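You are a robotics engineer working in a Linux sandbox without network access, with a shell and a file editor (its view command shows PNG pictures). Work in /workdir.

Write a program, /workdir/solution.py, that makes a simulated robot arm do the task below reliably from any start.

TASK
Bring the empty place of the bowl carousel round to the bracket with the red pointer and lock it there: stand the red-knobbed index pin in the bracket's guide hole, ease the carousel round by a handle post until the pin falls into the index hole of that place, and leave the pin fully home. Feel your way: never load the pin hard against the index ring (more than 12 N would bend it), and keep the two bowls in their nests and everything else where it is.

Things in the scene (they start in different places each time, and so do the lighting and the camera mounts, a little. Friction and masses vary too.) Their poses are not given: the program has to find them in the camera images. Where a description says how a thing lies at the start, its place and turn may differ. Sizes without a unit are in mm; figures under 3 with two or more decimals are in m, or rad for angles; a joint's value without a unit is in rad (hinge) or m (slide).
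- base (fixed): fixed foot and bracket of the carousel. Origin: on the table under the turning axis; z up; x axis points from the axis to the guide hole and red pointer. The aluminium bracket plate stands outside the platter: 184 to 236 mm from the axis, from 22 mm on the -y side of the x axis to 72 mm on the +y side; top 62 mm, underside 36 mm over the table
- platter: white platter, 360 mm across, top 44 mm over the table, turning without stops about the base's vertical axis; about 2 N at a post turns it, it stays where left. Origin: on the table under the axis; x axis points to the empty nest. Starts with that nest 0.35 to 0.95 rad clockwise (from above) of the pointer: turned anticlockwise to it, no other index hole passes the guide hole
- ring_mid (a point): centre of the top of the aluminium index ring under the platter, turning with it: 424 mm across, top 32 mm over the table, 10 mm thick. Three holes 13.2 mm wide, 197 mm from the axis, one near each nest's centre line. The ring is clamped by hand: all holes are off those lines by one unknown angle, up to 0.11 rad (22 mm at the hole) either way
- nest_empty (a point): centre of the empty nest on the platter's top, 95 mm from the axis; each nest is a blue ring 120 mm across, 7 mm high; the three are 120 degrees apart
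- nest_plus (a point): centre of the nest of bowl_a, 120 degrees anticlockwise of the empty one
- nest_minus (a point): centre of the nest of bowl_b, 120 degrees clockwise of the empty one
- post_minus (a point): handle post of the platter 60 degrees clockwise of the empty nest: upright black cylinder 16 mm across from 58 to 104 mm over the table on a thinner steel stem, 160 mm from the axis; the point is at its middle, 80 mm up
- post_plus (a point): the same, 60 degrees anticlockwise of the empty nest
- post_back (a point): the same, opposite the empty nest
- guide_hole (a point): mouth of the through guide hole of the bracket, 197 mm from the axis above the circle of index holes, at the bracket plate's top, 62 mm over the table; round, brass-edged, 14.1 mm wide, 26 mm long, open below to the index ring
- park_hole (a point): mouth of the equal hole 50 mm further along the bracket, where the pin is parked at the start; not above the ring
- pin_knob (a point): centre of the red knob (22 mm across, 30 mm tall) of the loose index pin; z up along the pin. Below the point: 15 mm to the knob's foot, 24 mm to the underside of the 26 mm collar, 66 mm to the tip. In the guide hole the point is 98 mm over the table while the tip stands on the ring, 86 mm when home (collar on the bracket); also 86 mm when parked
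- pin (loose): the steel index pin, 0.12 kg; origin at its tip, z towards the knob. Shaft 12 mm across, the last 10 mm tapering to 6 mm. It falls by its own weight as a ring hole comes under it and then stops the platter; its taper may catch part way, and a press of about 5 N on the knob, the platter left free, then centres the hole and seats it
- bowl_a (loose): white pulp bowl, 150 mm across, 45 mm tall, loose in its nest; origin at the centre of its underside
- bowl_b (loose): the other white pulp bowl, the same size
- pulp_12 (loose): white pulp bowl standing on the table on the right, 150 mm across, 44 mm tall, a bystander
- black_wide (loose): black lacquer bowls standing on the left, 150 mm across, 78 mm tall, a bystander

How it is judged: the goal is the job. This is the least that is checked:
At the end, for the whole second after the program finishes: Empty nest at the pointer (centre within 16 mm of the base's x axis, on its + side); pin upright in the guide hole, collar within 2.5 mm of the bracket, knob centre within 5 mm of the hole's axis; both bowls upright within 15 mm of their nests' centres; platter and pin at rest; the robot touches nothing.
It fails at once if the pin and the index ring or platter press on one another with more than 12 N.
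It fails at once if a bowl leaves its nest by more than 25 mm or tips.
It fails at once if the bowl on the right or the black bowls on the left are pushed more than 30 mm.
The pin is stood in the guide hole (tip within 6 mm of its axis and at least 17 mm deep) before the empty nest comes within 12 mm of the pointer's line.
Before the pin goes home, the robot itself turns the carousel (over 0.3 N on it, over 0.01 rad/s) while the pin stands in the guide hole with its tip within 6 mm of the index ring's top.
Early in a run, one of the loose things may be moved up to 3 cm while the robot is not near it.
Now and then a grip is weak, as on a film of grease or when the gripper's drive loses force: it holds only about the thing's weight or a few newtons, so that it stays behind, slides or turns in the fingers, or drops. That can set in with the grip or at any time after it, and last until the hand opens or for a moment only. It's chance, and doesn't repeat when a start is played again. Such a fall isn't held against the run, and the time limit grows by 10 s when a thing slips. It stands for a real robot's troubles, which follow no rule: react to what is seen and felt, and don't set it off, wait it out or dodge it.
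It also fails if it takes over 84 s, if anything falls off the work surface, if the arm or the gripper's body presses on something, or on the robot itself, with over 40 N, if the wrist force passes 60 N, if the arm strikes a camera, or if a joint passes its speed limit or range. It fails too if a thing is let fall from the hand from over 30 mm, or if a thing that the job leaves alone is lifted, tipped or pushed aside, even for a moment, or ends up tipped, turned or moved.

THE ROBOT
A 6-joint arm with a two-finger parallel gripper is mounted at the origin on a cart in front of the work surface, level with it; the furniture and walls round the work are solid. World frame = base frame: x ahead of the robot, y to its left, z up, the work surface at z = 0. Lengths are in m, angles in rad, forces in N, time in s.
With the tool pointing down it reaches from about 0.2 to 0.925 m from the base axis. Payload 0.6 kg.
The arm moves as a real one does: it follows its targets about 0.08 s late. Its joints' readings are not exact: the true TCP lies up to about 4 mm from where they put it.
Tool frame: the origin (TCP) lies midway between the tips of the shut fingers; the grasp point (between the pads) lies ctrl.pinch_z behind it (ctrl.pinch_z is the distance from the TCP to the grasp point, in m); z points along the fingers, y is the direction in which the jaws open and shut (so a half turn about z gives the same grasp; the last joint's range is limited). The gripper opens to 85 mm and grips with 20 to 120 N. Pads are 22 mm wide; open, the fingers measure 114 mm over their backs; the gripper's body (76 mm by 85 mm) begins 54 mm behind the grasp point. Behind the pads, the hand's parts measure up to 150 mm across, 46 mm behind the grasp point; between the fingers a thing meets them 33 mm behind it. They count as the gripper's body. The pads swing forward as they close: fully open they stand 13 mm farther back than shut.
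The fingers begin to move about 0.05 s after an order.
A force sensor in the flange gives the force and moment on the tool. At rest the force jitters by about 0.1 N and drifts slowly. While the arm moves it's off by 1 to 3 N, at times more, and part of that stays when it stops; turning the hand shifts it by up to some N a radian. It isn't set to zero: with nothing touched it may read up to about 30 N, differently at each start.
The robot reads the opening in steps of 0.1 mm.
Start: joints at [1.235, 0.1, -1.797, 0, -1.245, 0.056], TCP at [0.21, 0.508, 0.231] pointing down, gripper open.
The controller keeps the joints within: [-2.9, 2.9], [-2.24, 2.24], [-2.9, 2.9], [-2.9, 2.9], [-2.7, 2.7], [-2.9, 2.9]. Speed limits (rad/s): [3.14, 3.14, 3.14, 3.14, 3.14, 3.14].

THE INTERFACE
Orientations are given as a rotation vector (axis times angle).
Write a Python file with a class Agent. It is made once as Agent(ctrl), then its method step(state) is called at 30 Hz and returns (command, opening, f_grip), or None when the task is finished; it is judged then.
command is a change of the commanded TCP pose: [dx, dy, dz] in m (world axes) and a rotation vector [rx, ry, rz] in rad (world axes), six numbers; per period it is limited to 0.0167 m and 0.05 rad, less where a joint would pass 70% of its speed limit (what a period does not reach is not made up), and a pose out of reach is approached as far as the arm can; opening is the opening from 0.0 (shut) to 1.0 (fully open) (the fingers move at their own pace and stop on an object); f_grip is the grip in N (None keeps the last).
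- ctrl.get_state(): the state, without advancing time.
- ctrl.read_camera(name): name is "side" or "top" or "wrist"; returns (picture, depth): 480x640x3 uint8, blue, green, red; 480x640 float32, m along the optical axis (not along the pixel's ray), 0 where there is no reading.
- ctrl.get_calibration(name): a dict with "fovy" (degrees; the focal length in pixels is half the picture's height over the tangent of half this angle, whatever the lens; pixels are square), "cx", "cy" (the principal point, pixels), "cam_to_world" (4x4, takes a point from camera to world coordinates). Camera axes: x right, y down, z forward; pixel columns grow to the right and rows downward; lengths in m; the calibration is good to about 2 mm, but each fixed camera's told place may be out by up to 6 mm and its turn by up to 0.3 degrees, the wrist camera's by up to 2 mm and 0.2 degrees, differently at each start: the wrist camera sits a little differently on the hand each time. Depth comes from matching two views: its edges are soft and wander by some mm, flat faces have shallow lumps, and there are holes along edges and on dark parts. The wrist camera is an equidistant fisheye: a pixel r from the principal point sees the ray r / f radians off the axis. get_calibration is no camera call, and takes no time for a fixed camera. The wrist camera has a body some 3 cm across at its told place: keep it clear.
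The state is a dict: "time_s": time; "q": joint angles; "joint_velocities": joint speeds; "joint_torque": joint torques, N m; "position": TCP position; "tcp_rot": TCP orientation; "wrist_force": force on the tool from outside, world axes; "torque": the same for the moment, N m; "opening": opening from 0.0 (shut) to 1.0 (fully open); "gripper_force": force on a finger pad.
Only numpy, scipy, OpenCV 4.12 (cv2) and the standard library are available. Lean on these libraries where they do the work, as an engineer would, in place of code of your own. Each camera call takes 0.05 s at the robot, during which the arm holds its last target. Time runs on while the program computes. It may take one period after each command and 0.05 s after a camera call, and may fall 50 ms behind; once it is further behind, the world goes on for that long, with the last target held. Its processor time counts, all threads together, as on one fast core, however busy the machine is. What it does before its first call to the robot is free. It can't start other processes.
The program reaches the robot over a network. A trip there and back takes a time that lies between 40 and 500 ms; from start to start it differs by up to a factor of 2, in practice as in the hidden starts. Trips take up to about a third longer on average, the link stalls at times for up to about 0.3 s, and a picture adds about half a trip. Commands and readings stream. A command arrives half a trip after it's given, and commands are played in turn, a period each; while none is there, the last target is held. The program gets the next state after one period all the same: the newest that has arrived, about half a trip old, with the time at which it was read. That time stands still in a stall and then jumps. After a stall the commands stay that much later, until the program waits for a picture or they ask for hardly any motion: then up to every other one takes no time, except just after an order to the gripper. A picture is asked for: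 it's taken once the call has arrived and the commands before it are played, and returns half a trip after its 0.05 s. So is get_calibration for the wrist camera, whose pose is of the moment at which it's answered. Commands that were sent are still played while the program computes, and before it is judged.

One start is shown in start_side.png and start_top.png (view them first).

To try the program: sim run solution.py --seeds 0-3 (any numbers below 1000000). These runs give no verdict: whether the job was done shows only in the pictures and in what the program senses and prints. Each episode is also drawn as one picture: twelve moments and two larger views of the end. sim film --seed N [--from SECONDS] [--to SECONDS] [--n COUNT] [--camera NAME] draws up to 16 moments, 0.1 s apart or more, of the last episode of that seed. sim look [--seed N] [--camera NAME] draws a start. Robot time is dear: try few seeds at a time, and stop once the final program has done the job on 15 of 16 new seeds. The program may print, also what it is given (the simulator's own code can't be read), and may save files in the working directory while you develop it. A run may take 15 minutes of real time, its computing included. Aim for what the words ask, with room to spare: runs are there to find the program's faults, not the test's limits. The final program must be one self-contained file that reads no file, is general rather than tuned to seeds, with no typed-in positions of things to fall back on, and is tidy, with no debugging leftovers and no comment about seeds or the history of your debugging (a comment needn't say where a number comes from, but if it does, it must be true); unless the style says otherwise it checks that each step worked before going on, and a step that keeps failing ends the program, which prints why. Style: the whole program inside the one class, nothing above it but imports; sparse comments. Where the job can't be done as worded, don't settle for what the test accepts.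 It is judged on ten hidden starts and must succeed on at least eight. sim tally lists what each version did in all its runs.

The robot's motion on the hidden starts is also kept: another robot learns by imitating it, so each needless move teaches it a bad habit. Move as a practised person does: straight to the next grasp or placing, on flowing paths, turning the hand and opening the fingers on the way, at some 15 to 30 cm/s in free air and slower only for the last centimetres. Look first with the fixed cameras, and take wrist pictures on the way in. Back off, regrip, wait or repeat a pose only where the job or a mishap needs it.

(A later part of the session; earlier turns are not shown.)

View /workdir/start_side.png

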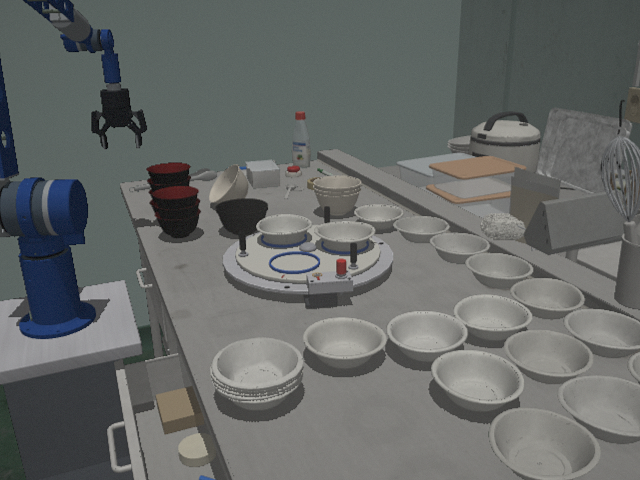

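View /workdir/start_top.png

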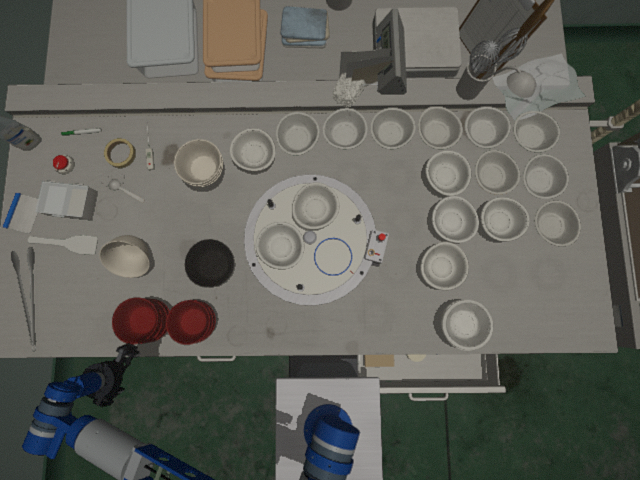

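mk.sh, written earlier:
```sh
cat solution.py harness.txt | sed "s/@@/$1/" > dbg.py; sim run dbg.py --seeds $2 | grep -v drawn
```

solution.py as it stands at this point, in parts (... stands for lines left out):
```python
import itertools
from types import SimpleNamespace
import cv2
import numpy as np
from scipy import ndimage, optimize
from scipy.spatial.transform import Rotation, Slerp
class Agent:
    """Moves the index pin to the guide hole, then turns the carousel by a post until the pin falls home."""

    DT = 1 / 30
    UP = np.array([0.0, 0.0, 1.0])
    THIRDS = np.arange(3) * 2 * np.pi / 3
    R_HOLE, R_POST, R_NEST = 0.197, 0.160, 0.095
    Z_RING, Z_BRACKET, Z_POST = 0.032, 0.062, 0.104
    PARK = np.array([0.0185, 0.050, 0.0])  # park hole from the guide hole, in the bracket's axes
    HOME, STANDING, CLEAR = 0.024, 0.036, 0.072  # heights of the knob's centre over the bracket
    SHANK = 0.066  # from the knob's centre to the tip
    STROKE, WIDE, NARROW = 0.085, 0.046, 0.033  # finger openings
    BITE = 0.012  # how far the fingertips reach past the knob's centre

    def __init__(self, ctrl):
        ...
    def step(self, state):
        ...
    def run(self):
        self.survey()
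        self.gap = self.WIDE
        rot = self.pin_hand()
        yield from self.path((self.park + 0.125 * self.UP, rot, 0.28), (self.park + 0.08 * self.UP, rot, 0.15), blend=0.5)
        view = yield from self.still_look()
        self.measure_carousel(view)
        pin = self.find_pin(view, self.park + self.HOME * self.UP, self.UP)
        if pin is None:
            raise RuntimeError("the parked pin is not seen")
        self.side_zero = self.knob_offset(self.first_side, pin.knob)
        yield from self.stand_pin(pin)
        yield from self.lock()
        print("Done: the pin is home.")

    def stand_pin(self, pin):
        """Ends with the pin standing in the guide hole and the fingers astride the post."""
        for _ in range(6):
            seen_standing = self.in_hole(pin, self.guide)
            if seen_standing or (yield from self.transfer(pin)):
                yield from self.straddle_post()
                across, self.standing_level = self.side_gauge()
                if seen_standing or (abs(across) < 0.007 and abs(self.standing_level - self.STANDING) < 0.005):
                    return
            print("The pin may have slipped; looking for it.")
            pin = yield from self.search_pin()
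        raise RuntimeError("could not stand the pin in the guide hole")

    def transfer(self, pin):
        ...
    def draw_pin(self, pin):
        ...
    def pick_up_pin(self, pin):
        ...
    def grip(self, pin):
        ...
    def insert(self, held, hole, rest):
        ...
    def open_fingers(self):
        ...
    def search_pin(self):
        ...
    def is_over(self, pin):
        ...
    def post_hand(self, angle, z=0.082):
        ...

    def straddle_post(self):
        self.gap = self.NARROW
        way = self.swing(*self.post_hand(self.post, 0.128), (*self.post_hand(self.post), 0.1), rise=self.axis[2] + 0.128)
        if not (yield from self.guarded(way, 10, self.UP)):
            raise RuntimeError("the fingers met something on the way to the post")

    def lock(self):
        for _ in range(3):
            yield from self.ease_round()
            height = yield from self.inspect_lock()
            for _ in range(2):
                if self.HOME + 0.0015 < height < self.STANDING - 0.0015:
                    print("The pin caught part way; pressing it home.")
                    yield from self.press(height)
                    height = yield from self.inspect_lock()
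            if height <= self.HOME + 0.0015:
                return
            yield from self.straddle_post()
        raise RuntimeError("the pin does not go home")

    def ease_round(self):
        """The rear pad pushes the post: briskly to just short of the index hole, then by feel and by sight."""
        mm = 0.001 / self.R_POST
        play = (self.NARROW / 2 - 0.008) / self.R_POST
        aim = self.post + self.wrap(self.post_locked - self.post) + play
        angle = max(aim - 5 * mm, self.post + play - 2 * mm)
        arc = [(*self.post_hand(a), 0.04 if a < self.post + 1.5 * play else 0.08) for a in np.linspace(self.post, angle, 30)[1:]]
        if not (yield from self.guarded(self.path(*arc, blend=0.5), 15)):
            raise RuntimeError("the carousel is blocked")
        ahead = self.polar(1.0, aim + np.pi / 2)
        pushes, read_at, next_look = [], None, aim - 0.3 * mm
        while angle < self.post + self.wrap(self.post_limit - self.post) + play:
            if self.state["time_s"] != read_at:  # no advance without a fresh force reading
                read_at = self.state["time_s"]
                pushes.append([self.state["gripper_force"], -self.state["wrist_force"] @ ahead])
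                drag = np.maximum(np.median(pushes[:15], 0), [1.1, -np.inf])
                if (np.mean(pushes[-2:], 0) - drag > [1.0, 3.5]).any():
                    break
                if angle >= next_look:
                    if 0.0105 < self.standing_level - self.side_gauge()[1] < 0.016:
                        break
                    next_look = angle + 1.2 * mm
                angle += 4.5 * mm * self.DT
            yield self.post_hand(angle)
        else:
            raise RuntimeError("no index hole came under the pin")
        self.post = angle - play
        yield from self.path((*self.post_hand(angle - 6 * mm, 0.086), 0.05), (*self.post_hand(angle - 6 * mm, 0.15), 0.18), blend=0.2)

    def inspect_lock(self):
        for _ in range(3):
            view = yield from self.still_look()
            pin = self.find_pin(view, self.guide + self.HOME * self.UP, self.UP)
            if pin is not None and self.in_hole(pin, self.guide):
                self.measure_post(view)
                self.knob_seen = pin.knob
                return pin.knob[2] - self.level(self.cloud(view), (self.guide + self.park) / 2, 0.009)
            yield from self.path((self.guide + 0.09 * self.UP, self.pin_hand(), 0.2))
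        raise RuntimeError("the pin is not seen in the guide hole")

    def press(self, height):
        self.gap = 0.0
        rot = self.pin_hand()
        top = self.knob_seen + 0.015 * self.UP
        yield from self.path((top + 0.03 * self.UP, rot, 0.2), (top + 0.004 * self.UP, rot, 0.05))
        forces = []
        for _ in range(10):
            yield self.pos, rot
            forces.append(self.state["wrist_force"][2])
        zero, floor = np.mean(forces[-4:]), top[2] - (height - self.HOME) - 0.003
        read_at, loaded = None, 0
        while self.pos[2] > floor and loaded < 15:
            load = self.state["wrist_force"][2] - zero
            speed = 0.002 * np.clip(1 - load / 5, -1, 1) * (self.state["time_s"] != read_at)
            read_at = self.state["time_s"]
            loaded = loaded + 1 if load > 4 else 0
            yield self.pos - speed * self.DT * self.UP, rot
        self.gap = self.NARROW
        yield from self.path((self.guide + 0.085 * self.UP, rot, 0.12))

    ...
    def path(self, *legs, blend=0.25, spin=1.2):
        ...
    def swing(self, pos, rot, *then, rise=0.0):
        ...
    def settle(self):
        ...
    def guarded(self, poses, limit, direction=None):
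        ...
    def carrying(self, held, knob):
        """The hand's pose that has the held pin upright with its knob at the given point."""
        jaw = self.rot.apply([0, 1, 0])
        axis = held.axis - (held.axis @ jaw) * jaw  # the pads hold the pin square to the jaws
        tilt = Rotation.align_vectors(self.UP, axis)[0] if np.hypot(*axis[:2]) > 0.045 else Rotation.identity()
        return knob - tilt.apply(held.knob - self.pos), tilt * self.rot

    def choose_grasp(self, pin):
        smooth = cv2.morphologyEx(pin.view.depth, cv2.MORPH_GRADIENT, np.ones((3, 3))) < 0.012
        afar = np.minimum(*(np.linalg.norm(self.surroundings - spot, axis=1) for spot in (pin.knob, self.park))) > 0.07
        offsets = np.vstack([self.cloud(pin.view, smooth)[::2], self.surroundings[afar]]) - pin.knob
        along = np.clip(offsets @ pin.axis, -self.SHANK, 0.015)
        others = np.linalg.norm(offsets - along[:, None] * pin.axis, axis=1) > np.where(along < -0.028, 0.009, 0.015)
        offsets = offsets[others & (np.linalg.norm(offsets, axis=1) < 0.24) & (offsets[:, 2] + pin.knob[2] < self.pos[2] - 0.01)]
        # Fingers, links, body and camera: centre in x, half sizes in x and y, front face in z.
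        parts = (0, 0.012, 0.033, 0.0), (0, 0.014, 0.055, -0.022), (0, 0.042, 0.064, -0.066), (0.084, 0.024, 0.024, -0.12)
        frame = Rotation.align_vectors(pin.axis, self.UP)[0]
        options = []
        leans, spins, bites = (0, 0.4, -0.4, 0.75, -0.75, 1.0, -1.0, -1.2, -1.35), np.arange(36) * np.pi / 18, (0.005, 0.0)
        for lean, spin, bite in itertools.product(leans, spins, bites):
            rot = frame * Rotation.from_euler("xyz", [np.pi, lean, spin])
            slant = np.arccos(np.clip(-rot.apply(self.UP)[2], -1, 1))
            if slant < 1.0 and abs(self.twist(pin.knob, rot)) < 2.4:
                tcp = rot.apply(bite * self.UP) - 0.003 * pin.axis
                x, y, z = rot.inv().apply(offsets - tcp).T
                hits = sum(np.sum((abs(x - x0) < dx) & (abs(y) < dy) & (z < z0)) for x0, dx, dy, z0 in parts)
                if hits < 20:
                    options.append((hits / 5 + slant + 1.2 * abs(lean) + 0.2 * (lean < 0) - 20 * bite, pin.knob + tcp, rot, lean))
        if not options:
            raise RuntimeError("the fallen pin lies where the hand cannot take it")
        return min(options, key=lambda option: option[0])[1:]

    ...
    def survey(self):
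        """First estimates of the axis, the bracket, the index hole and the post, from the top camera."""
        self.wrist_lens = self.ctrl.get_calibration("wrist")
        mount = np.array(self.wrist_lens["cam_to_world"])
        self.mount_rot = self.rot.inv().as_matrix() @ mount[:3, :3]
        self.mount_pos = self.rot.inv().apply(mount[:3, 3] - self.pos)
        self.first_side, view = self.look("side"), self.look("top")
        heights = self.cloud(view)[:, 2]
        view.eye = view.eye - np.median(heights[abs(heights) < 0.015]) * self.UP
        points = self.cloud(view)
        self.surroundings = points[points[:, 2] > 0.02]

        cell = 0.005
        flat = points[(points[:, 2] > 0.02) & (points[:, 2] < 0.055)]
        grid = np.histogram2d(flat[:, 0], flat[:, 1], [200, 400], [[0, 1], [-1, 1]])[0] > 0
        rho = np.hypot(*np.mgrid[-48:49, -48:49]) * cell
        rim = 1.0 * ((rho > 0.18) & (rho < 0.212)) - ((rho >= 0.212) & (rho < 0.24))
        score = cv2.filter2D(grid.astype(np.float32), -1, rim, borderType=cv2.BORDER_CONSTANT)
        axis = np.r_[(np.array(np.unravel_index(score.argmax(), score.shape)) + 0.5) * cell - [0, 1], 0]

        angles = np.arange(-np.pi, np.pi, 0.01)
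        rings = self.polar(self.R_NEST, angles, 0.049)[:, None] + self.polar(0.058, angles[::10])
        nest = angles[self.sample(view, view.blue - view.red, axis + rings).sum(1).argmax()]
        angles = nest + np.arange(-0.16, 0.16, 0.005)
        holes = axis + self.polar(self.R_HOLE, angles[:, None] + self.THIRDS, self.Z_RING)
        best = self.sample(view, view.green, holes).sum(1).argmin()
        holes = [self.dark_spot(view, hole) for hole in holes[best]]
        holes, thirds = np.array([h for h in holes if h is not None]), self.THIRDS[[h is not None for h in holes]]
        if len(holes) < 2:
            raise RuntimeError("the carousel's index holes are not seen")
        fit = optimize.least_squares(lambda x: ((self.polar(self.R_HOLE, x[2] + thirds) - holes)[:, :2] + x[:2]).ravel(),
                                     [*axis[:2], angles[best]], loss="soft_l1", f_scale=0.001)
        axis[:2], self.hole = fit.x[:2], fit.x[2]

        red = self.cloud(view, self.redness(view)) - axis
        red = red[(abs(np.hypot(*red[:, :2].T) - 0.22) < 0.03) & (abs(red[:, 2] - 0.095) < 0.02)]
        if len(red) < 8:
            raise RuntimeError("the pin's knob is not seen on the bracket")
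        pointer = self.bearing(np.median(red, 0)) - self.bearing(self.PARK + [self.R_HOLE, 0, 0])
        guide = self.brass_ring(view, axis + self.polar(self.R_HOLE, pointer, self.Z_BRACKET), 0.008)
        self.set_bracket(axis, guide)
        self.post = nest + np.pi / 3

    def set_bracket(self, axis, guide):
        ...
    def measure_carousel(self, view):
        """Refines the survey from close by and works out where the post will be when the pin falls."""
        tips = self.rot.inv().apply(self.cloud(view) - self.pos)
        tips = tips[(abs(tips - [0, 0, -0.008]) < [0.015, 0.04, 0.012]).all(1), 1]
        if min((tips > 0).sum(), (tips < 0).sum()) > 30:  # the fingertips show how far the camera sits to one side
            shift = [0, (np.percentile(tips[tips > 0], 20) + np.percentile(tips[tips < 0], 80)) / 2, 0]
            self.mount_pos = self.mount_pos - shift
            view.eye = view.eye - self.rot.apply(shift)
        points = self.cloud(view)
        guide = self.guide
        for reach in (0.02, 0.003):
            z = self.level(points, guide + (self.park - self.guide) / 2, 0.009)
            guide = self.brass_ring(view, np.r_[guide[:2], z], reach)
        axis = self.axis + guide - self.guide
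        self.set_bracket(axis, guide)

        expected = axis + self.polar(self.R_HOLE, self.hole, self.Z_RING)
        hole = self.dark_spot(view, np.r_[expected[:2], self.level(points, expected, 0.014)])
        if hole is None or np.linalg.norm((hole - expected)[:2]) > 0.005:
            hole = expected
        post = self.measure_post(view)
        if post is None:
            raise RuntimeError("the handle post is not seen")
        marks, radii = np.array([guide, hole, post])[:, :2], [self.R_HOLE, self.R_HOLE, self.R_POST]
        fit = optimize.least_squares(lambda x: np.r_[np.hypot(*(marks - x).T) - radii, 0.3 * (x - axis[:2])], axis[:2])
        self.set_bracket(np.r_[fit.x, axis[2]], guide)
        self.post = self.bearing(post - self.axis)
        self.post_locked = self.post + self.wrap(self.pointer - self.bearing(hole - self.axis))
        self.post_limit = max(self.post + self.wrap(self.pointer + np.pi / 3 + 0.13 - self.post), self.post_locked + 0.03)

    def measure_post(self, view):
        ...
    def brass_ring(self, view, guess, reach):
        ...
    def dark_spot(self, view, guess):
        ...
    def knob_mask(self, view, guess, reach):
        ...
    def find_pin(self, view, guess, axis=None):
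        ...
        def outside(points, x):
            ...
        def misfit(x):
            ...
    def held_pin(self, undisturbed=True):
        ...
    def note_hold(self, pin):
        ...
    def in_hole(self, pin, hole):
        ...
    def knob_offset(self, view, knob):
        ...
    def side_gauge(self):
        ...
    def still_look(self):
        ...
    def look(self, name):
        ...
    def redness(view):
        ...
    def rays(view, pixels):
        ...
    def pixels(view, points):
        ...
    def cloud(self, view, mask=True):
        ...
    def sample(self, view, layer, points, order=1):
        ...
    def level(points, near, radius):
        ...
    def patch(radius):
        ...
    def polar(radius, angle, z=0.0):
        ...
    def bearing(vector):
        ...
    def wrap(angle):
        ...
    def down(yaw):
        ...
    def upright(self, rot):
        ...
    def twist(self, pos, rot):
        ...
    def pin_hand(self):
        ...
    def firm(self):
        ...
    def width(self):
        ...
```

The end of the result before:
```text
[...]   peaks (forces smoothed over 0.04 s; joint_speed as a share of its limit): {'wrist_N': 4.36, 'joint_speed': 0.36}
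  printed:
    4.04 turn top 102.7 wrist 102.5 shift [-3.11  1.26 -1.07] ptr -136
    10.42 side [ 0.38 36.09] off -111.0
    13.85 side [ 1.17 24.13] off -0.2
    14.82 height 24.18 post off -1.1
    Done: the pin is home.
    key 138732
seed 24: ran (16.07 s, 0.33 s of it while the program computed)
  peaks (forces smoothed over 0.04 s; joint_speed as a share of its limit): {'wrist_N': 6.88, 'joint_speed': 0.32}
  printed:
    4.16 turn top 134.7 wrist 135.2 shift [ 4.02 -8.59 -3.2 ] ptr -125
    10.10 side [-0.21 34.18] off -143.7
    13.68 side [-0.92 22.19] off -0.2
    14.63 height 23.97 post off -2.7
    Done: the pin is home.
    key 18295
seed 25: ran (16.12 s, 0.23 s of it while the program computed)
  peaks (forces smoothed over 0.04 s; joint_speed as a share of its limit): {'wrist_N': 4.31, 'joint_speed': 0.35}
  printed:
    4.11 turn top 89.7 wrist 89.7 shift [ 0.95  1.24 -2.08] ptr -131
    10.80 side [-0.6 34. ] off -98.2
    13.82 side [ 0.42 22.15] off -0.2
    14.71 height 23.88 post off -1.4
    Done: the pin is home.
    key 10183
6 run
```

```bash
cd /workdir; python3 - <<'E'
s=open('solution.py').read()
def rep(a,b,n=1):
    global s
    assert s.count(a)==n,(a,s.count(a))
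    s=s.replace(a,b)
def between(a,b,new):
    global s
    i=s.index(a); j=s.index(b,i); s=s[:i]+new+s[j:]
rep("0.0185, 0.050","0.018, 0.050")
between("        pin = self.find_pin(view, self.park + self.HOME","    def stand_pin",'''        knob = self.park + self.HOME * self.UP
        self.side_zero = self.knob_offset(self.first_side, knob)
        pin = self.find_pin(view, knob, self.UP)
        if pin is None or not self.in_hole(pin, self.park):
            pin = yield from self.search_pin()
        yield from self.stand_pin(pin)
        yield from self.lock()

''')
rep('print("The pin may have slipped; looking for it.")','print("The pin is not known to stand in the guide hole; looking for it.")')
between("    def lock(self)","    def ease_round",'''    def lock(self):
        for attempt in range(3):
            if attempt:
                yield from self.straddle_post()
            yield from self.ease_round()
            pin, proud = yield from self.inspect_lock()
            for _ in range(2):
                if 0.0015 < proud < self.STANDING - self.HOME - 0.0015:
                    print("The pin caught part way; pressing it home.")
                    yield from self.press(pin, proud)
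                    pin, proud = yield from self.inspect_lock()
            if proud <= 0.0015:
                print(f"Locked: the collar is seen {1000 * proud:.1f} mm over the bracket.")
                return
        raise RuntimeError("the pin does not go home")

''')
rep('''    def inspect_lock(self):
''','''    def inspect_lock(self):
        """The pin, and how far it stands proud of home."""
''')
rep('''                self.knob_seen = pin.knob
                return pin.knob[2] - self.level(self.cloud(view), (self.guide + self.park) / 2, 0.009)''','''                return pin, pin.knob[2] - self.HOME - self.level(self.cloud(view), (self.guide + self.park) / 2, 0.009)''')
rep("def press(self, height):","def press(self, pin, proud):")
rep("self.knob_seen + 0.015","pin.knob + 0.015")
rep("top[2] - (height - self.HOME) - 0.003","top[2] - proud - 0.003")
between("        angles = np.arange(-np.pi, np.pi, 0.01)","        holes = axis + self.polar",'''        angles = self.empty_nest(view, axis) + np.arange(-0.16, 0.16, 0.005)
''')
rep('''        self.post = nest + np.pi / 3
''','''        self.post = self.empty_nest(view, axis) + np.pi / 3

    def empty_nest(self, view, axis):
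        angles = np.arange(-np.pi, np.pi, 0.005)
        rings = self.polar(self.R_NEST, angles, 0.049)[:, None] + self.polar(0.058, angles[::20])
        return angles[self.sample(view, view.blue - view.red, axis + rings).sum(1).argmax()]
''')
between("        expected = axis + self.polar(self.R_HOLE, self.hole","        marks, radii",'''        post_to_hole = self.hole - self.post
        post = self.measure_post(view)
        if post is None:
            raise RuntimeError("the handle post is not seen")
        expected = axis + self.polar(self.R_HOLE, self.post + post_to_hole, self.Z_RING)
        hole = self.dark_spot(view, np.r_[expected[:2], self.level(points, expected, 0.014)])
        if hole is None or np.linalg.norm((hole - expected)[:2]) > 0.008:
            hole = expected
''')
open('solution.py','w').write(s)
h=open('harness.txt').read()
i=h.index("    def inspect_lock"); j=h.index("    def choose_grasp")
h=h[:i]+'''    def inspect_lock(s):
        p,h=yield from super().inspect_lock(); s.P('proud %.2f'%(h*1e3),'post off %.1f'%(s.wrap(s.post-s.post_locked)*160))
        if s.FAULT[0]=='press' and 'q' not in s.t0: s.t0['q']=1; p.knob=p.knob+.003*s.UP; return p,h+.003
        return p,h
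'''+h[j:]
h=h.replace("def press(s,h)","def press(s,p,h)").replace("super().press(h)","super().press(p,h)")
h=h.replace("top=s.wrap(s.pointer-s.hole);","top=s.wrap(s.pointer-s.hole); p0=s.post;").replace("'shift',","'dpost %.1f'%(s.wrap(s.post-p0)*160),'shift',")
open('harness.txt','w').write(h)
E
cat solution.py; sh mk.sh "('press',0,0,0)" 26-27
```

```text
import itertools
from types import SimpleNamespace

import cv2
import numpy as np
from scipy import ndimage, optimize
from scipy.spatial.transform import Rotation, Slerp


class Agent:
    """Moves the index pin to the guide hole, then turns the carousel by a post until the pin falls home."""

    DT = 1 / 30
    UP = np.array([0.0, 0.0, 1.0])
    THIRDS = np.arange(3) * 2 * np.pi / 3
    R_HOLE, R_POST, R_NEST = 0.197, 0.160, 0.095
    Z_RING, Z_BRACKET, Z_POST = 0.032, 0.062, 0.104
    PARK = np.array([0.018, 0.050, 0.0])  # park hole from the guide hole, in the bracket's axes
    HOME, STANDING, CLEAR = 0.024, 0.036, 0.072  # heights of the knob's centre over the bracket
    SHANK = 0.066  # from the knob's centre to the tip
    STROKE, WIDE, NARROW = 0.085, 0.046, 0.033  # finger openings
    BITE = 0.012  # how far the fingertips reach past the knob's centre

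    def __init__(self, ctrl):
        self.ctrl = ctrl
        self.state = ctrl.get_state()
        self.pos = np.array(self.state["position"])
        self.rot = Rotation.from_rotvec(self.state["tcp_rot"])
        self.gap = self.STROKE
        self.script = self.run()

    def step(self, state):
        self.state = state
        try:
            pos, rot = next(self.script)
        except StopIteration:
            return None
        except RuntimeError as why:
            print("Stopped:", why)
            return None
        command = np.r_[pos - self.pos, (rot * self.rot.inv()).as_rotvec()]
        self.pos, self.rot = pos, rot
        return command, self.gap / self.STROKE, 30.0

    # The job

    def run(self):
        self.survey()
        self.gap = self.WIDE
        rot = self.pin_hand()
        yield from self.path((self.park + 0.125 * self.UP, rot, 0.28), (self.park + 0.08 * self.UP, rot, 0.15), blend=0.5)
        view = yield from self.still_look()
        self.measure_carousel(view)
        knob = self.park + self.HOME * self.UP
        self.side_zero = self.knob_offset(self.first_side, knob)
        pin = self.find_pin(view, knob, self.UP)
        if pin is None or not self.in_hole(pin, self.park):
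            pin = yield from self.search_pin()
        yield from self.stand_pin(pin)
        yield from self.lock()

    def stand_pin(self, pin):
        """Ends with the pin standing in the guide hole and the fingers astride the post."""
        for _ in range(6):
            seen_standing = self.in_hole(pin, self.guide)
            if seen_standing or (yield from self.transfer(pin)):
                yield from self.straddle_post()
                across, self.standing_level = self.side_gauge()
                if seen_standing or (abs(across) < 0.007 and abs(self.standing_level - self.STANDING) < 0.005):
                    return
            print("The pin is not known to stand in the guide hole; looking for it.")
            pin = yield from self.search_pin()
        raise RuntimeError("could not stand the pin in the guide hole")

    def transfer(self, pin):
        """Takes the pin to the guide hole; true if it went there in a sound grip."""
        parked = self.in_hole(pin, self.park)
        held = yield from (self.draw_pin(pin) if parked else self.pick_up_pin(pin))
        if held is not None and parked and not held.slipped:
            across = self.path((*self.carrying(held, self.guide + self.CLEAR * self.UP), 0.12))
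            held = self.held_pin((yield from self.guarded(across, 10)))
        if held is None:
            return False
        if np.linalg.norm(held.tip - self.park) < np.linalg.norm(held.tip - self.guide):
            print("The grip is not sound; putting the pin back.")
            yield from self.insert(held, self.park, self.HOME)
            return False
        return (yield from self.insert(held, self.guide, self.STANDING)) and parked and not held.slipped

    def draw_pin(self, pin):
        rot = self.pin_hand()
        above = np.r_[pin.knob[:2], min(self.pos[2], pin.knob[2] + 0.022)]
        descent = self.path((above, rot, 0.15), (pin.knob - self.BITE * self.UP, rot, 0.08))
        if not ((yield from self.guarded(descent, 10)) and (yield from self.grip(pin))):
            return None
        lift = self.park[2] + self.CLEAR - pin.knob[2]
        return self.held_pin((yield from self.guarded(self.path((self.pos + lift * self.UP, rot, 0.1)), 12)))

    def pick_up_pin(self, pin):
        """Takes a fallen pin with the hand leaning over it, and brings it upright over the guide hole."""
        tcp, rot, lean = self.choose_grasp(pin)
        back = -rot.apply(self.UP)
        self.gap = self.NARROW
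        over = tcp + 0.04 * back
        yield from self.swing(np.r_[over[:2], 0.17], rot, (over, rot, 0.15))
        nearer = self.find_pin((yield from self.still_look()), pin.knob, pin.axis)
        if nearer is None or np.linalg.norm(nearer.knob - pin.knob) > 0.012:
            return None
        tcp, pin = tcp + nearer.knob - pin.knob, nearer
        descent = self.path((tcp + 0.02 * back, rot, 0.08), (tcp, rot, 0.03))
        if not ((yield from self.guarded(descent, 10)) and (yield from self.grip(pin))):
            return None
        held = self.held_pin((yield from self.guarded(self.path((tcp + 0.015 * self.UP, rot, 0.08)), 12)))
        if held is None or held.slipped:
            if held is not None:
                yield from self.guarded(self.path((self.pos - (held.knob[2] - pin.knob[2]) * self.UP, rot, 0.03)), 5, self.UP)
            return None
        yield from self.path((np.r_[self.pos[:2], 0.19], rot, 0.2))
        bearing = self.bearing(self.guide)
        yaw = bearing + np.clip(self.wrap(self.pointer + np.pi * (lean <= 0) - bearing), -1.9, 1.9)
        rot = Rotation.from_euler("xyz", [np.pi, lean, yaw])
        tcp = self.guide + (self.CLEAR + 0.006) * self.UP - rot.apply(self.in_hand.knob)
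        yield from self.swing(np.r_[tcp[:2], 0.19], rot, (tcp, rot, 0.12))
        yield from self.settle()
        return self.held_pin()

    def grip(self, pin):
        self.gap = 0.0
        for _ in range(45):
            yield self.pos, self.rot
            if self.firm() or self.width() < 0.016:
                break
        self.note_hold(pin)
        return 0.017 < self.width() < 0.028

    def insert(self, held, hole, rest):
        """Lowers the held pin into a hole and lets go just above its rest, so that it is never pressed down."""
        wary = held.slipped or held.axis[2] < 0.997
        for _ in range(6):
            height, tip = held.knob[2] - hole[2], held.tip - hole
            entered = np.hypot(*tip[:2]) < 0.005 and tip[2] < -0.003
            if not entered and (np.hypot(*(held.knob - hole)[:2]) > 0.003 or held.axis[2] < 0.997):
                goal = height = max(height, self.CLEAR - 0.003)
                last = False
            else:
                last = not wary or height < rest + 0.014
                goal = min(height, rest + (0.002 if last else 0.010))
            legs = [(*self.carrying(held, hole + z * self.UP), 0.03 if wary else 0.05) for z in (height, goal)]
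            free = yield from self.guarded(self.path(*legs, blend=0.2), 5, self.UP)
            if free and last:
                break
            held, wary = self.held_pin(), True
            if held is None:
                return False
            if held.knob[2] - hole[2] < rest + 0.004:
                break
        else:
            if not entered:
                raise RuntimeError("the pin does not go into the hole")
        yield from self.open_fingers()
        return True

    def open_fingers(self):
        self.gap = self.NARROW
        for _ in range(45):
            if self.width() > 0.026:
                return
            yield self.pos, self.rot
        raise RuntimeError("the fingers do not open")

    def search_pin(self):
        yield from self.open_fingers()
        view = yield from self.still_look()
        pin = self.find_pin(view, self.guide)
        if pin is not None and self.upright(self.rot):
            if self.in_hole(pin, self.guide) or (self.in_hole(pin, self.park) and self.is_over(pin)):
                return pin
        for _ in range(3):
            spot = self.guide + self.polar(0.08, self.pointer, 0.14) if pin is None else np.r_[pin.knob[:2], 0.15]
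            yield from self.swing(spot, self.pin_hand(), rise=0.135)
            view = yield from self.still_look()
            pin = self.find_pin(view, self.guide)
            if pin is not None and self.is_over(pin):
                return pin
        raise RuntimeError("the pin is lost")

    def is_over(self, pin):
        return np.hypot(*(pin.knob - self.pos)[:2]) < 0.03

    def post_hand(self, angle, z=0.082):
        return self.axis + self.polar(self.R_POST, angle, z), self.down(angle + np.pi)

    def straddle_post(self):
        self.gap = self.NARROW
        way = self.swing(*self.post_hand(self.post, 0.128), (*self.post_hand(self.post), 0.1), rise=self.axis[2] + 0.128)
        if not (yield from self.guarded(way, 10, self.UP)):
            raise RuntimeError("the fingers met something on the way to the post")

    def lock(self):
        for attempt in range(3):
            if attempt:
                yield from self.straddle_post()
            yield from self.ease_round()
            pin, proud = yield from self.inspect_lock()
            for _ in range(2):
                if 0.0015 < proud < self.STANDING - self.HOME - 0.0015:
                    print("The pin caught part way; pressing it home.")
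                    yield from self.press(pin, proud)
                    pin, proud = yield from self.inspect_lock()
            if proud <= 0.0015:
                print(f"Locked: the collar is seen {1000 * proud:.1f} mm over the bracket.")
                return
        raise RuntimeError("the pin does not go home")

    def ease_round(self):
        """The rear pad pushes the post: briskly to just short of the index hole, then by feel and by sight."""
        mm = 0.001 / self.R_POST
        play = (self.NARROW / 2 - 0.008) / self.R_POST
        aim = self.post + self.wrap(self.post_locked - self.post) + play
        angle = max(aim - 5 * mm, self.post + play - 2 * mm)
        arc = [(*self.post_hand(a), 0.04 if a < self.post + 1.5 * play else 0.08) for a in np.linspace(self.post, angle, 30)[1:]]
        if not (yield from self.guarded(self.path(*arc, blend=0.5), 15)):
            raise RuntimeError("the carousel is blocked")
        ahead = self.polar(1.0, aim + np.pi / 2)
        pushes, read_at, next_look = [], None, aim - 0.3 * mm
        while angle < self.post + self.wrap(self.post_limit - self.post) + play:
            if self.state["time_s"] != read_at:  # no advance without a fresh force reading
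                read_at = self.state["time_s"]
                pushes.append([self.state["gripper_force"], -self.state["wrist_force"] @ ahead])
                drag = np.maximum(np.median(pushes[:15], 0), [1.1, -np.inf])
                if (np.mean(pushes[-2:], 0) - drag > [1.0, 3.5]).any():
                    break
                if angle >= next_look:
                    if 0.0105 < self.standing_level - self.side_gauge()[1] < 0.016:
                        break
                    next_look = angle + 1.2 * mm
                angle += 4.5 * mm * self.DT
            yield self.post_hand(angle)
        else:
            raise RuntimeError("no index hole came under the pin")
        self.post = angle - play
        yield from self.path((*self.post_hand(angle - 6 * mm, 0.086), 0.05), (*self.post_hand(angle - 6 * mm, 0.15), 0.18), blend=0.2)

    def inspect_lock(self):
        """The pin, and how far it stands proud of home."""
        for _ in range(3):
            view = yield from self.still_look()
            pin = self.find_pin(view, self.guide + self.HOME * self.UP, self.UP)
            if pin is not None and self.in_hole(pin, self.guide):
                self.measure_post(view)
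                return pin, pin.knob[2] - self.HOME - self.level(self.cloud(view), (self.guide + self.park) / 2, 0.009)
            yield from self.path((self.guide + 0.09 * self.UP, self.pin_hand(), 0.2))
        raise RuntimeError("the pin is not seen in the guide hole")

    def press(self, pin, proud):
        self.gap = 0.0
        rot = self.pin_hand()
        top = pin.knob + 0.015 * self.UP
        yield from self.path((top + 0.03 * self.UP, rot, 0.2), (top + 0.004 * self.UP, rot, 0.05))
        forces = []
        for _ in range(10):
            yield self.pos, rot
            forces.append(self.state["wrist_force"][2])
        zero, floor = np.mean(forces[-4:]), top[2] - proud - 0.003
        read_at, loaded = None, 0
        while self.pos[2] > floor and loaded < 15:
            load = self.state["wrist_force"][2] - zero
            speed = 0.002 * np.clip(1 - load / 5, -1, 1) * (self.state["time_s"] != read_at)
            read_at = self.state["time_s"]
            loaded = loaded + 1 if load > 4 else 0
            yield self.pos - speed * self.DT * self.UP, rot
        self.gap = self.NARROW
        yield from self.path((self.guide + 0.085 * self.UP, rot, 0.12))

    # Motion

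    def path(self, *legs, blend=0.25, spin=1.2):
        """Poses along legs of (position, rotation, speed), with the ends and corners eased over `blend` seconds."""
        points = np.array([self.pos] + [leg[0] for leg in legs])
        rots = Rotation.concatenate([self.rot] + [leg[1] for leg in legs])
        spans = np.linalg.norm(np.diff(points, axis=0), axis=1)
        turns = (rots[1:] * rots[:-1].inv()).magnitude()
        knots = np.r_[0, np.cumsum(np.maximum(spans / [leg[2] for leg in legs], turns / spin) + 1e-4)]
        n = max(2, round(blend / self.DT))
        window = np.hanning(n + 2)[1:-1]
        t = np.clip(np.arange(2 - n, np.ceil(knots[-1] / self.DT) + n) * self.DT, 0, knots[-1])
        tracks = [np.interp(t, knots, column) for column in points.T] + [t]
        eased = np.stack([np.convolve(track, window / window.sum(), "valid") for track in tracks], 1)
        return zip(eased[:, :3], Slerp(knots, rots)(np.clip(eased[:, 3], 0, knots[-1])))

    def swing(self, pos, rot, *then, rise=0.0):
        """Goes to a pose, turning the hand the way round that the last joint allows."""
        legs = [(np.r_[self.pos[:2], rise], self.rot, 0.15)] if self.pos[2] < rise else []
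        start = legs[0][0] if legs else self.pos
        twists = self.twist(start, self.rot), self.twist(pos, rot)
        if abs(twists[0] - twists[1]) > 1.5:
            middle = np.r_[(start + pos)[:2] / 2, max(start[2], pos[2])]
            legs.append((middle, self.down(self.bearing(middle) + np.mean(twists)), 0.2))
        return self.path(*legs, (pos, rot, 0.2), *then, blend=0.35, spin=1.2 if self.upright(self.rot) and self.upright(rot) else 0.8)

    def settle(self):
        """Waits for the arm to arrive; if it stays short, goes on from where it is."""
        start = self.state["time_s"]
        while self.state["time_s"] < start + 1.2:
            yield self.pos, self.rot
< truncated lines 306-395 >
..., axis + self.polar(self.R_HOLE, pointer, self.Z_BRACKET), 0.008)
        self.set_bracket(axis, guide)
        self.post = self.empty_nest(view, axis) + np.pi / 3

    def empty_nest(self, view, axis):
        angles = np.arange(-np.pi, np.pi, 0.005)
        rings = self.polar(self.R_NEST, angles, 0.049)[:, None] + self.polar(0.058, angles[::20])
        return angles[self.sample(view, view.blue - view.red, axis + rings).sum(1).argmax()]

    def set_bracket(self, axis, guide):
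        self.axis, self.guide = axis, guide
        self.pointer = self.bearing(guide - axis)
        self.park = guide + Rotation.from_euler("z", self.pointer).apply(self.PARK)

    def measure_carousel(self, view):
        """Refines the survey from close by and works out where the post will be when the pin falls."""
        tips = self.rot.inv().apply(self.cloud(view) - self.pos)
        tips = tips[(abs(tips - [0, 0, -0.008]) < [0.015, 0.04, 0.012]).all(1), 1]
        if min((tips > 0).sum(), (tips < 0).sum()) > 30:  # the fingertips show how far the camera sits to one side
            shift = [0, (np.percentile(tips[tips > 0], 20) + np.percentile(tips[tips < 0], 80)) / 2, 0]
            self.mount_pos = self.mount_pos - shift
            view.eye = view.eye - self.rot.apply(shift)
        points = self.cloud(view)
        guide = self.guide
        for reach in (0.02, 0.003):
            z = self.level(points, guide + (self.park - self.guide) / 2, 0.009)
            guide = self.brass_ring(view, np.r_[guide[:2], z], reach)
        axis = self.axis + guide - self.guide
        self.set_bracket(axis, guide)

        post_to_hole = self.hole - self.post
        post = self.measure_post(view)
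        if post is None:
            raise RuntimeError("the handle post is not seen")
        expected = axis + self.polar(self.R_HOLE, self.post + post_to_hole, self.Z_RING)
        hole = self.dark_spot(view, np.r_[expected[:2], self.level(points, expected, 0.014)])
        if hole is None or np.linalg.norm((hole - expected)[:2]) > 0.008:
            hole = expected
        marks, radii = np.array([guide, hole, post])[:, :2], [self.R_HOLE, self.R_HOLE, self.R_POST]
        fit = optimize.least_squares(lambda x: np.r_[np.hypot(*(marks - x).T) - radii, 0.3 * (x - axis[:2])], axis[:2])
        self.set_bracket(np.r_[fit.x, axis[2]], guide)
        self.post = self.bearing(post - self.axis)
        self.post_locked = self.post + self.wrap(self.pointer - self.bearing(hole - self.axis))
        self.post_limit = max(self.post + self.wrap(self.pointer + np.pi / 3 + 0.13 - self.post), self.post_locked + 0.03)

    def measure_post(self, view):
        points = self.cloud(view) - self.axis
        arc = self.wrap(np.arctan2(points[:, 1], points[:, 0]) - self.post)
        top = points[(abs(np.hypot(*points[:, :2].T) - self.R_POST) < 0.014) & (abs(arc) < 0.25) & (abs(points[:, 2] - self.Z_POST) < 0.004)]
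        if len(top) < 60:
            return None
        centre = np.percentile(top, [2, 98], axis=0).mean(0)
        self.post = self.bearing(centre)
        return centre + self.axis

    def brass_ring(self, view, guess, reach):
        brass = (view.green - view.blue) / (view.green + view.blue + 1)
        ring = self.polar(0.0095, np.arange(0, 2 * np.pi, 0.2))
        for span in (reach, reach / 10):
            centres = guess + self.patch(span)
            scores = self.sample(view, brass, centres[:, None] + ring).mean(1)
            guess = centres[scores.argmax()]
        if scores.max() < np.median(self.sample(view, brass, guess + self.patch(0.02))) + 0.025:
            raise RuntimeError("the guide hole is not seen")
        return guess

    def dark_spot(self, view, guess):
        patch = self.patch(0.013)
        for _ in range(4):
            dark = -np.log(self.sample(view, view.green, guess + patch) + 10)
            dark -= np.median(dark)
            if dark.max() < 0.4:
                return None
            guess = guess + np.average(patch, 0, np.maximum(dark - 0.3 * dark.max(), 0))
        return guess

    def knob_mask(self, view, guess, reach):
        """The knob-sized red patch nearest to the guess."""
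        _, labels, stats, _ = cv2.connectedComponentsWithStats(self.redness(view).astype(np.uint8))
        found = []
        for k in 1 + np.flatnonzero(stats[1:, cv2.CC_STAT_AREA] > 40):
            mask = labels == k
            points = self.cloud(view, mask)
            if len(points) > 20:
                centre = np.median(points, 0)
                area = mask.sum() * (np.linalg.norm(centre - view.eye) / view.focal) ** 2
                if 150e-6 < area < 1200e-6 and np.linalg.norm(centre - guess) < reach:
                    found.append((np.linalg.norm(centre - guess), mask, centre))
        return min(found, key=lambda item: item[0])[1:] if found else (None, None)

    def find_pin(self, view, guess, axis=None):
        """Fits the knob's cylinder to its depth points and outline; with no axis given the pin may lie any way."""
        mask, centre = self.knob_mask(view, guess, 0.4 if axis is None else 0.05)
        if mask is None:
            return None
        mask = mask.astype(np.uint8)
        surface = self.cloud(view, cv2.erode(mask, np.ones((5, 5))) > 0)
        surface = surface[::1 + len(surface) // 200]
        outline = cv2.findContours(mask, cv2.RETR_EXTERNAL, cv2.CHAIN_APPROX_NONE)[0][0][:, 0]
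        rays = self.rays(view, outline[::1 + len(outline) // 70])
        distance = np.linalg.norm(centre - view.eye)
        rays *= 1 / np.linalg.norm(rays, axis=1, keepdims=True)
        grazing = view.eye + rays[:, None] * (distance + np.linspace(-0.015, 0.035, 41))[:, None]
        centre = view.eye + (centre - view.eye) * (1 + 0.01 / distance)

        def outside(points, x):
            offsets = points - x[:3]
            along = offsets @ x[3:6] / np.linalg.norm(x[3:6])
            side, end = np.sqrt(np.maximum((offsets ** 2).sum(-1) - along ** 2, 0)) - 0.011, abs(along) - 0.015
            return np.minimum(np.maximum(side, end), 0) + np.hypot(np.maximum(side, 0), np.maximum(end, 0))

        def misfit(x):
            return np.r_[outside(surface, x), outside(grazing, x).min(1) + x[6], 0.01 * (x[3:6] @ x[3:6] - 1), x[6] - 0.001]

        starts = [self.UP, *self.polar(1.0, np.arange(4) * np.pi / 4)] if axis is None else [axis]
        fits = [optimize.least_squares(misfit, [*centre, *start, 0.001], x_scale=[0.001] * 3 + [0.05] * 3 + [0.001],
                                       loss="soft_l1", f_scale=0.0005, ftol=1e-3, max_nfev=25) for start in starts]
        x = min(fits, key=lambda fit: fit.cost).x
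        knob, fitted = x[:3], x[3:6] / np.linalg.norm(x[3:6])
        if axis is None and abs(fitted[2]) < 0.7:  # the shaft is on the side where the camera does not see through
            shafts = knob - np.outer([1, -1], np.linspace(0.02, 0.055, 15))[..., None] * fitted
            beyond = self.sample(view, view.depth, shafts, order=0) - (shafts - view.eye) @ view.rot[:, 2]
            fitted = fitted * (1, -1)[np.clip(beyond, -0.006, 0.01).sum(1).argmin()]
        else:
            fitted = fitted * np.sign(fitted @ (self.UP if axis is None else axis))
        return SimpleNamespace(knob=knob, axis=fitted, tip=knob - self.SHANK * fitted, view=view)

    def held_pin(self, undisturbed=True):
        """The pin as it sits in the fingers, and whether it has slipped since last seen; None if it is gone."""
        squeeze = self.state["gripper_force"]
        view = self.look("wrist")
        knob, axis = self.pos + self.rot.apply(self.in_hand.knob), self.rot.apply(self.in_hand.axis)
        pin = self.find_pin(view, knob, axis) if self.width() > 0.017 else None
        if pin is not None:
            steady = undisturbed and self.firm() and abs(self.state["gripper_force"] - squeeze) < 1.5
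            moved = (knob - pin.knob) @ axis > 0.0015 or np.linalg.norm(knob - pin.knob) > 0.004 or pin.axis @ axis < 0.996
            pin.slipped = moved or not steady
            self.note_hold(pin)
        return pin

    def note_hold(self, pin):
        self.in_hand = SimpleNamespace(knob=self.rot.inv().apply(pin.knob - self.pos), axis=self.rot.inv().apply(pin.axis))

    def in_hole(self, pin, hole):
        offset = pin.knob - hole
        return np.hypot(*offset[:2]) < 0.008 and 0.018 < offset[2] < self.STANDING + 0.004 and pin.axis[2] > 0.96

    def knob_offset(self, view, knob):
        mask, _ = self.knob_mask(view, knob, 0.04)
        return np.full(2, np.nan) if mask is None else np.argwhere(mask).mean(0)[::-1] - self.pixels(view, knob)

    def side_gauge(self):
        """The knob's place across the guide hole and its height over it, as the side camera sees them."""
        view, knob = self.look("side"), self.guide + self.STANDING * self.UP
        scale = (self.pixels(view, knob + 0.001 * self.UP) - self.pixels(view, knob))[1] / 0.001
        return (self.knob_offset(view, knob) - self.side_zero) / scale + [0, self.STANDING]

    # Cameras and geometry

    def still_look(self):
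        yield from self.settle()
        return self.look("wrist")

    def look(self, name):
        image, depth = self.ctrl.read_camera(name)
        self.state = self.ctrl.get_state()
        lens = self.ctrl.get_calibration(name) if name != "wrist" else self.wrist_lens
        pose = np.array(lens["cam_to_world"])
        eye, rot = pose[:3, 3], pose[:3, :3]
        if name == "wrist":
            hand = Rotation.from_rotvec(self.state["tcp_rot"])
            eye, rot = self.pos + hand.apply(self.mount_pos), hand.as_matrix() @ self.mount_rot
        blue, green, red = cv2.split(cv2.GaussianBlur(image.astype(np.float32), (0, 0), 0.7))
        return SimpleNamespace(blue=blue, green=green, red=red, depth=depth, eye=eye, rot=rot, fisheye=name == "wrist",
                               focal=240 / np.tan(np.radians(lens["fovy"] / 2)), centre=np.array([lens["cx"], lens["cy"]]))

    @staticmethod
    def redness(view):
        yellow = np.maximum(view.green - view.blue, 0)
        return view.red - view.green - yellow > 0.12 * (view.red + view.green) + 5

    @staticmethod
    def rays(view, pixels):
        xy = (pixels - view.centre) / view.focal
        if view.fisheye:
            angle = np.maximum(np.hypot(*xy.T), 1e-9)[:, None]
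            xy = xy * np.tan(angle) / angle
        return np.c_[xy, np.ones(len(xy))] @ view.rot.T

    @staticmethod
    def pixels(view, points):
        p = (points - view.eye) @ view.rot
        r = np.maximum(np.hypot(p[..., 0], p[..., 1]), 1e-9)
        scale = np.arctan2(r, p[..., 2]) / r if view.fisheye else 1 / p[..., 2]
        return p[..., :2] * scale[..., None] * view.focal + view.centre

    def cloud(self, view, mask=True):
        v, u = np.nonzero(mask & (view.depth > 0))
        return view.eye + self.rays(view, np.c_[u, v]) * view.depth[v, u][:, None]

    def sample(self, view, layer, points, order=1):
        uv = self.pixels(view, points)
        return ndimage.map_coordinates(layer, [uv[..., 1], uv[..., 0]], order=order, mode="nearest")

    @staticmethod
    def level(points, near, radius):
        heights = points[(np.hypot(*(points - near)[:, :2].T) < radius) & (abs(points[:, 2] - near[2]) < 0.009), 2]
        return np.median(heights) if len(heights) > 10 else near[2]

    @staticmethod
    def patch(radius):
        x, y = np.meshgrid(*[np.linspace(-radius, radius, 31)] * 2)
        return np.stack([x, y, 0 * x], -1)[np.hypot(x, y) <= radius]

    @staticmethod
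    def polar(radius, angle, z=0.0):
        return np.stack(np.broadcast_arrays(radius * np.cos(angle), radius * np.sin(angle), z), -1)

    @staticmethod
    def bearing(vector):
        return np.arctan2(vector[1], vector[0])

    @staticmethod
    def wrap(angle):
        return (angle + np.pi) % (2 * np.pi) - np.pi

    @staticmethod
    def down(yaw):
        return Rotation.from_euler("xz", [np.pi, yaw])

    def upright(self, rot):
        return rot.apply(self.UP)[2] < -0.99

    def twist(self, pos, rot):
        """Roughly the last joint's angle from the middle of its range."""
        plumb = Rotation.align_vectors(-self.UP, rot.apply(self.UP))[0] * rot
        return self.wrap(self.bearing(plumb.apply([1, 0, 0])) - self.bearing(pos))

    def pin_hand(self):
        """Pointing down, jaws in line with the bracket's two holes, camera over the platter."""
        return self.down(self.bearing(self.park - self.guide) + np.pi / 2)

    def firm(self):
        return self.state["gripper_force"] > 15

    def width(self):
        return self.state["opening"] * self.STROKE
seed 26: ran (23.27 s, 0.4 s of it while the program computed)
  peaks (forces smoothed over 0.04 s; joint_speed as a share of its limit): {'wrist_N': 7.09, 'joint_speed': 0.36}
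  printed:
    3.61 turn top 127.6 wrist 128.3 dpost -0.3 shift [ 1.98 -6.47 -2.5 ] ptr -126
    3.61 pin (array([18.26, 50.42, 23.95]), array([0., 0., 1.]), 'hand', array([-2.41,  6.92, 58.55])) w 46.0
    6.03 pin (array([18.01, 50.34, 72.5 ]), array([-0.02,  0.01,  1.  ]), 'hand', array([  0.22,  -0.15, -12.5 ])) w 20.8
    6.92 pin (array([-0.04, -0.01, 72.05]), array([-0.04,  0.02,  1.  ]), 'hand', array([  0.25,  -0.18, -12.55])) w 20.8
    9.82 side [ 1.26 34.76] off -136.8
    13.44 side [ 0.89 22.68] off -0.2
    14.41 pin (array([-0.37,  0.08, 23.31]), array([-0.03,  0.02,  1.  ]), 'hand', array([  69.28, -174.78,   64.69])) w 33.0
    14.41 proud 0.33 post off -1.6
    The pin caught part way; pressing it home.
    14.41 press
    21.55 pressed
    21.82 pin (array([ 1.33, -0.91, 23.25]), array([ 0., -0.,  1.]), 'hand', array([-1.56, -0.4 , 61.75])) w 33.0
    21.82 proud 0.02 post off -1.6
    Locked: the collar is seen 0.0 mm over the bracket.
    key 57792
seed 27: ran (22.53 s, 0.41 s of it while the program computed)
  peaks (forces smoothed over 0.04 s; joint_speed as a share of its limit): {'wrist_N': 6.48, 'joint_speed': 0.36}
  printed:
    3.59 turn top 68.6 wrist 69.3 dpost -1.2 shift [-5.2  -0.15 -3.22] ptr -125
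    3.59 pin (array([18.21, 49.93, 23.78]), array([0.01, 0.01, 1.  ]), 'hand', array([-4.93, -2.88, 59.44])) w 46.0
    6.00 pin (array([18.27, 50.  , 71.85]), array([-0.01,  0.02,  1.  ]), 'hand', array([ -0.03,   0.08, -11.85])) w 20.8
    6.83 pin (array([-0.1 , -0.06, 71.96]), array([0.01, 0.  , 1.  ]), 'hand', array([  0.04,  -0.01, -11.81])) w 20.8
    10.02 side [-0.1  36.15] off -77.8
    12.78 side [ 1.02 24.48] off -0.2
    13.78 pin (array([-0.54, -1.57, 23.53]), array([-0.  ,  0.01,  1.  ]), 'hand', array([  51.58, -163.8 ,   64.47])) w 33.0
    13.78 proud 0.07 post off -0.9
    The pin caught part way; pressing it home.
    13.78 press
    20.95 pressed
    21.11 pin (array([ 1.16, -1.48, 23.07]), array([0.03, 0.  , 1.  ]), 'hand', array([-1.59, -1.  , 61.93])) w 33.0
    21.11 proud -0.14 post off -2.7
    Locked: the collar is seen -0.1 mm over the bracket.
    key 30005
2 run
```

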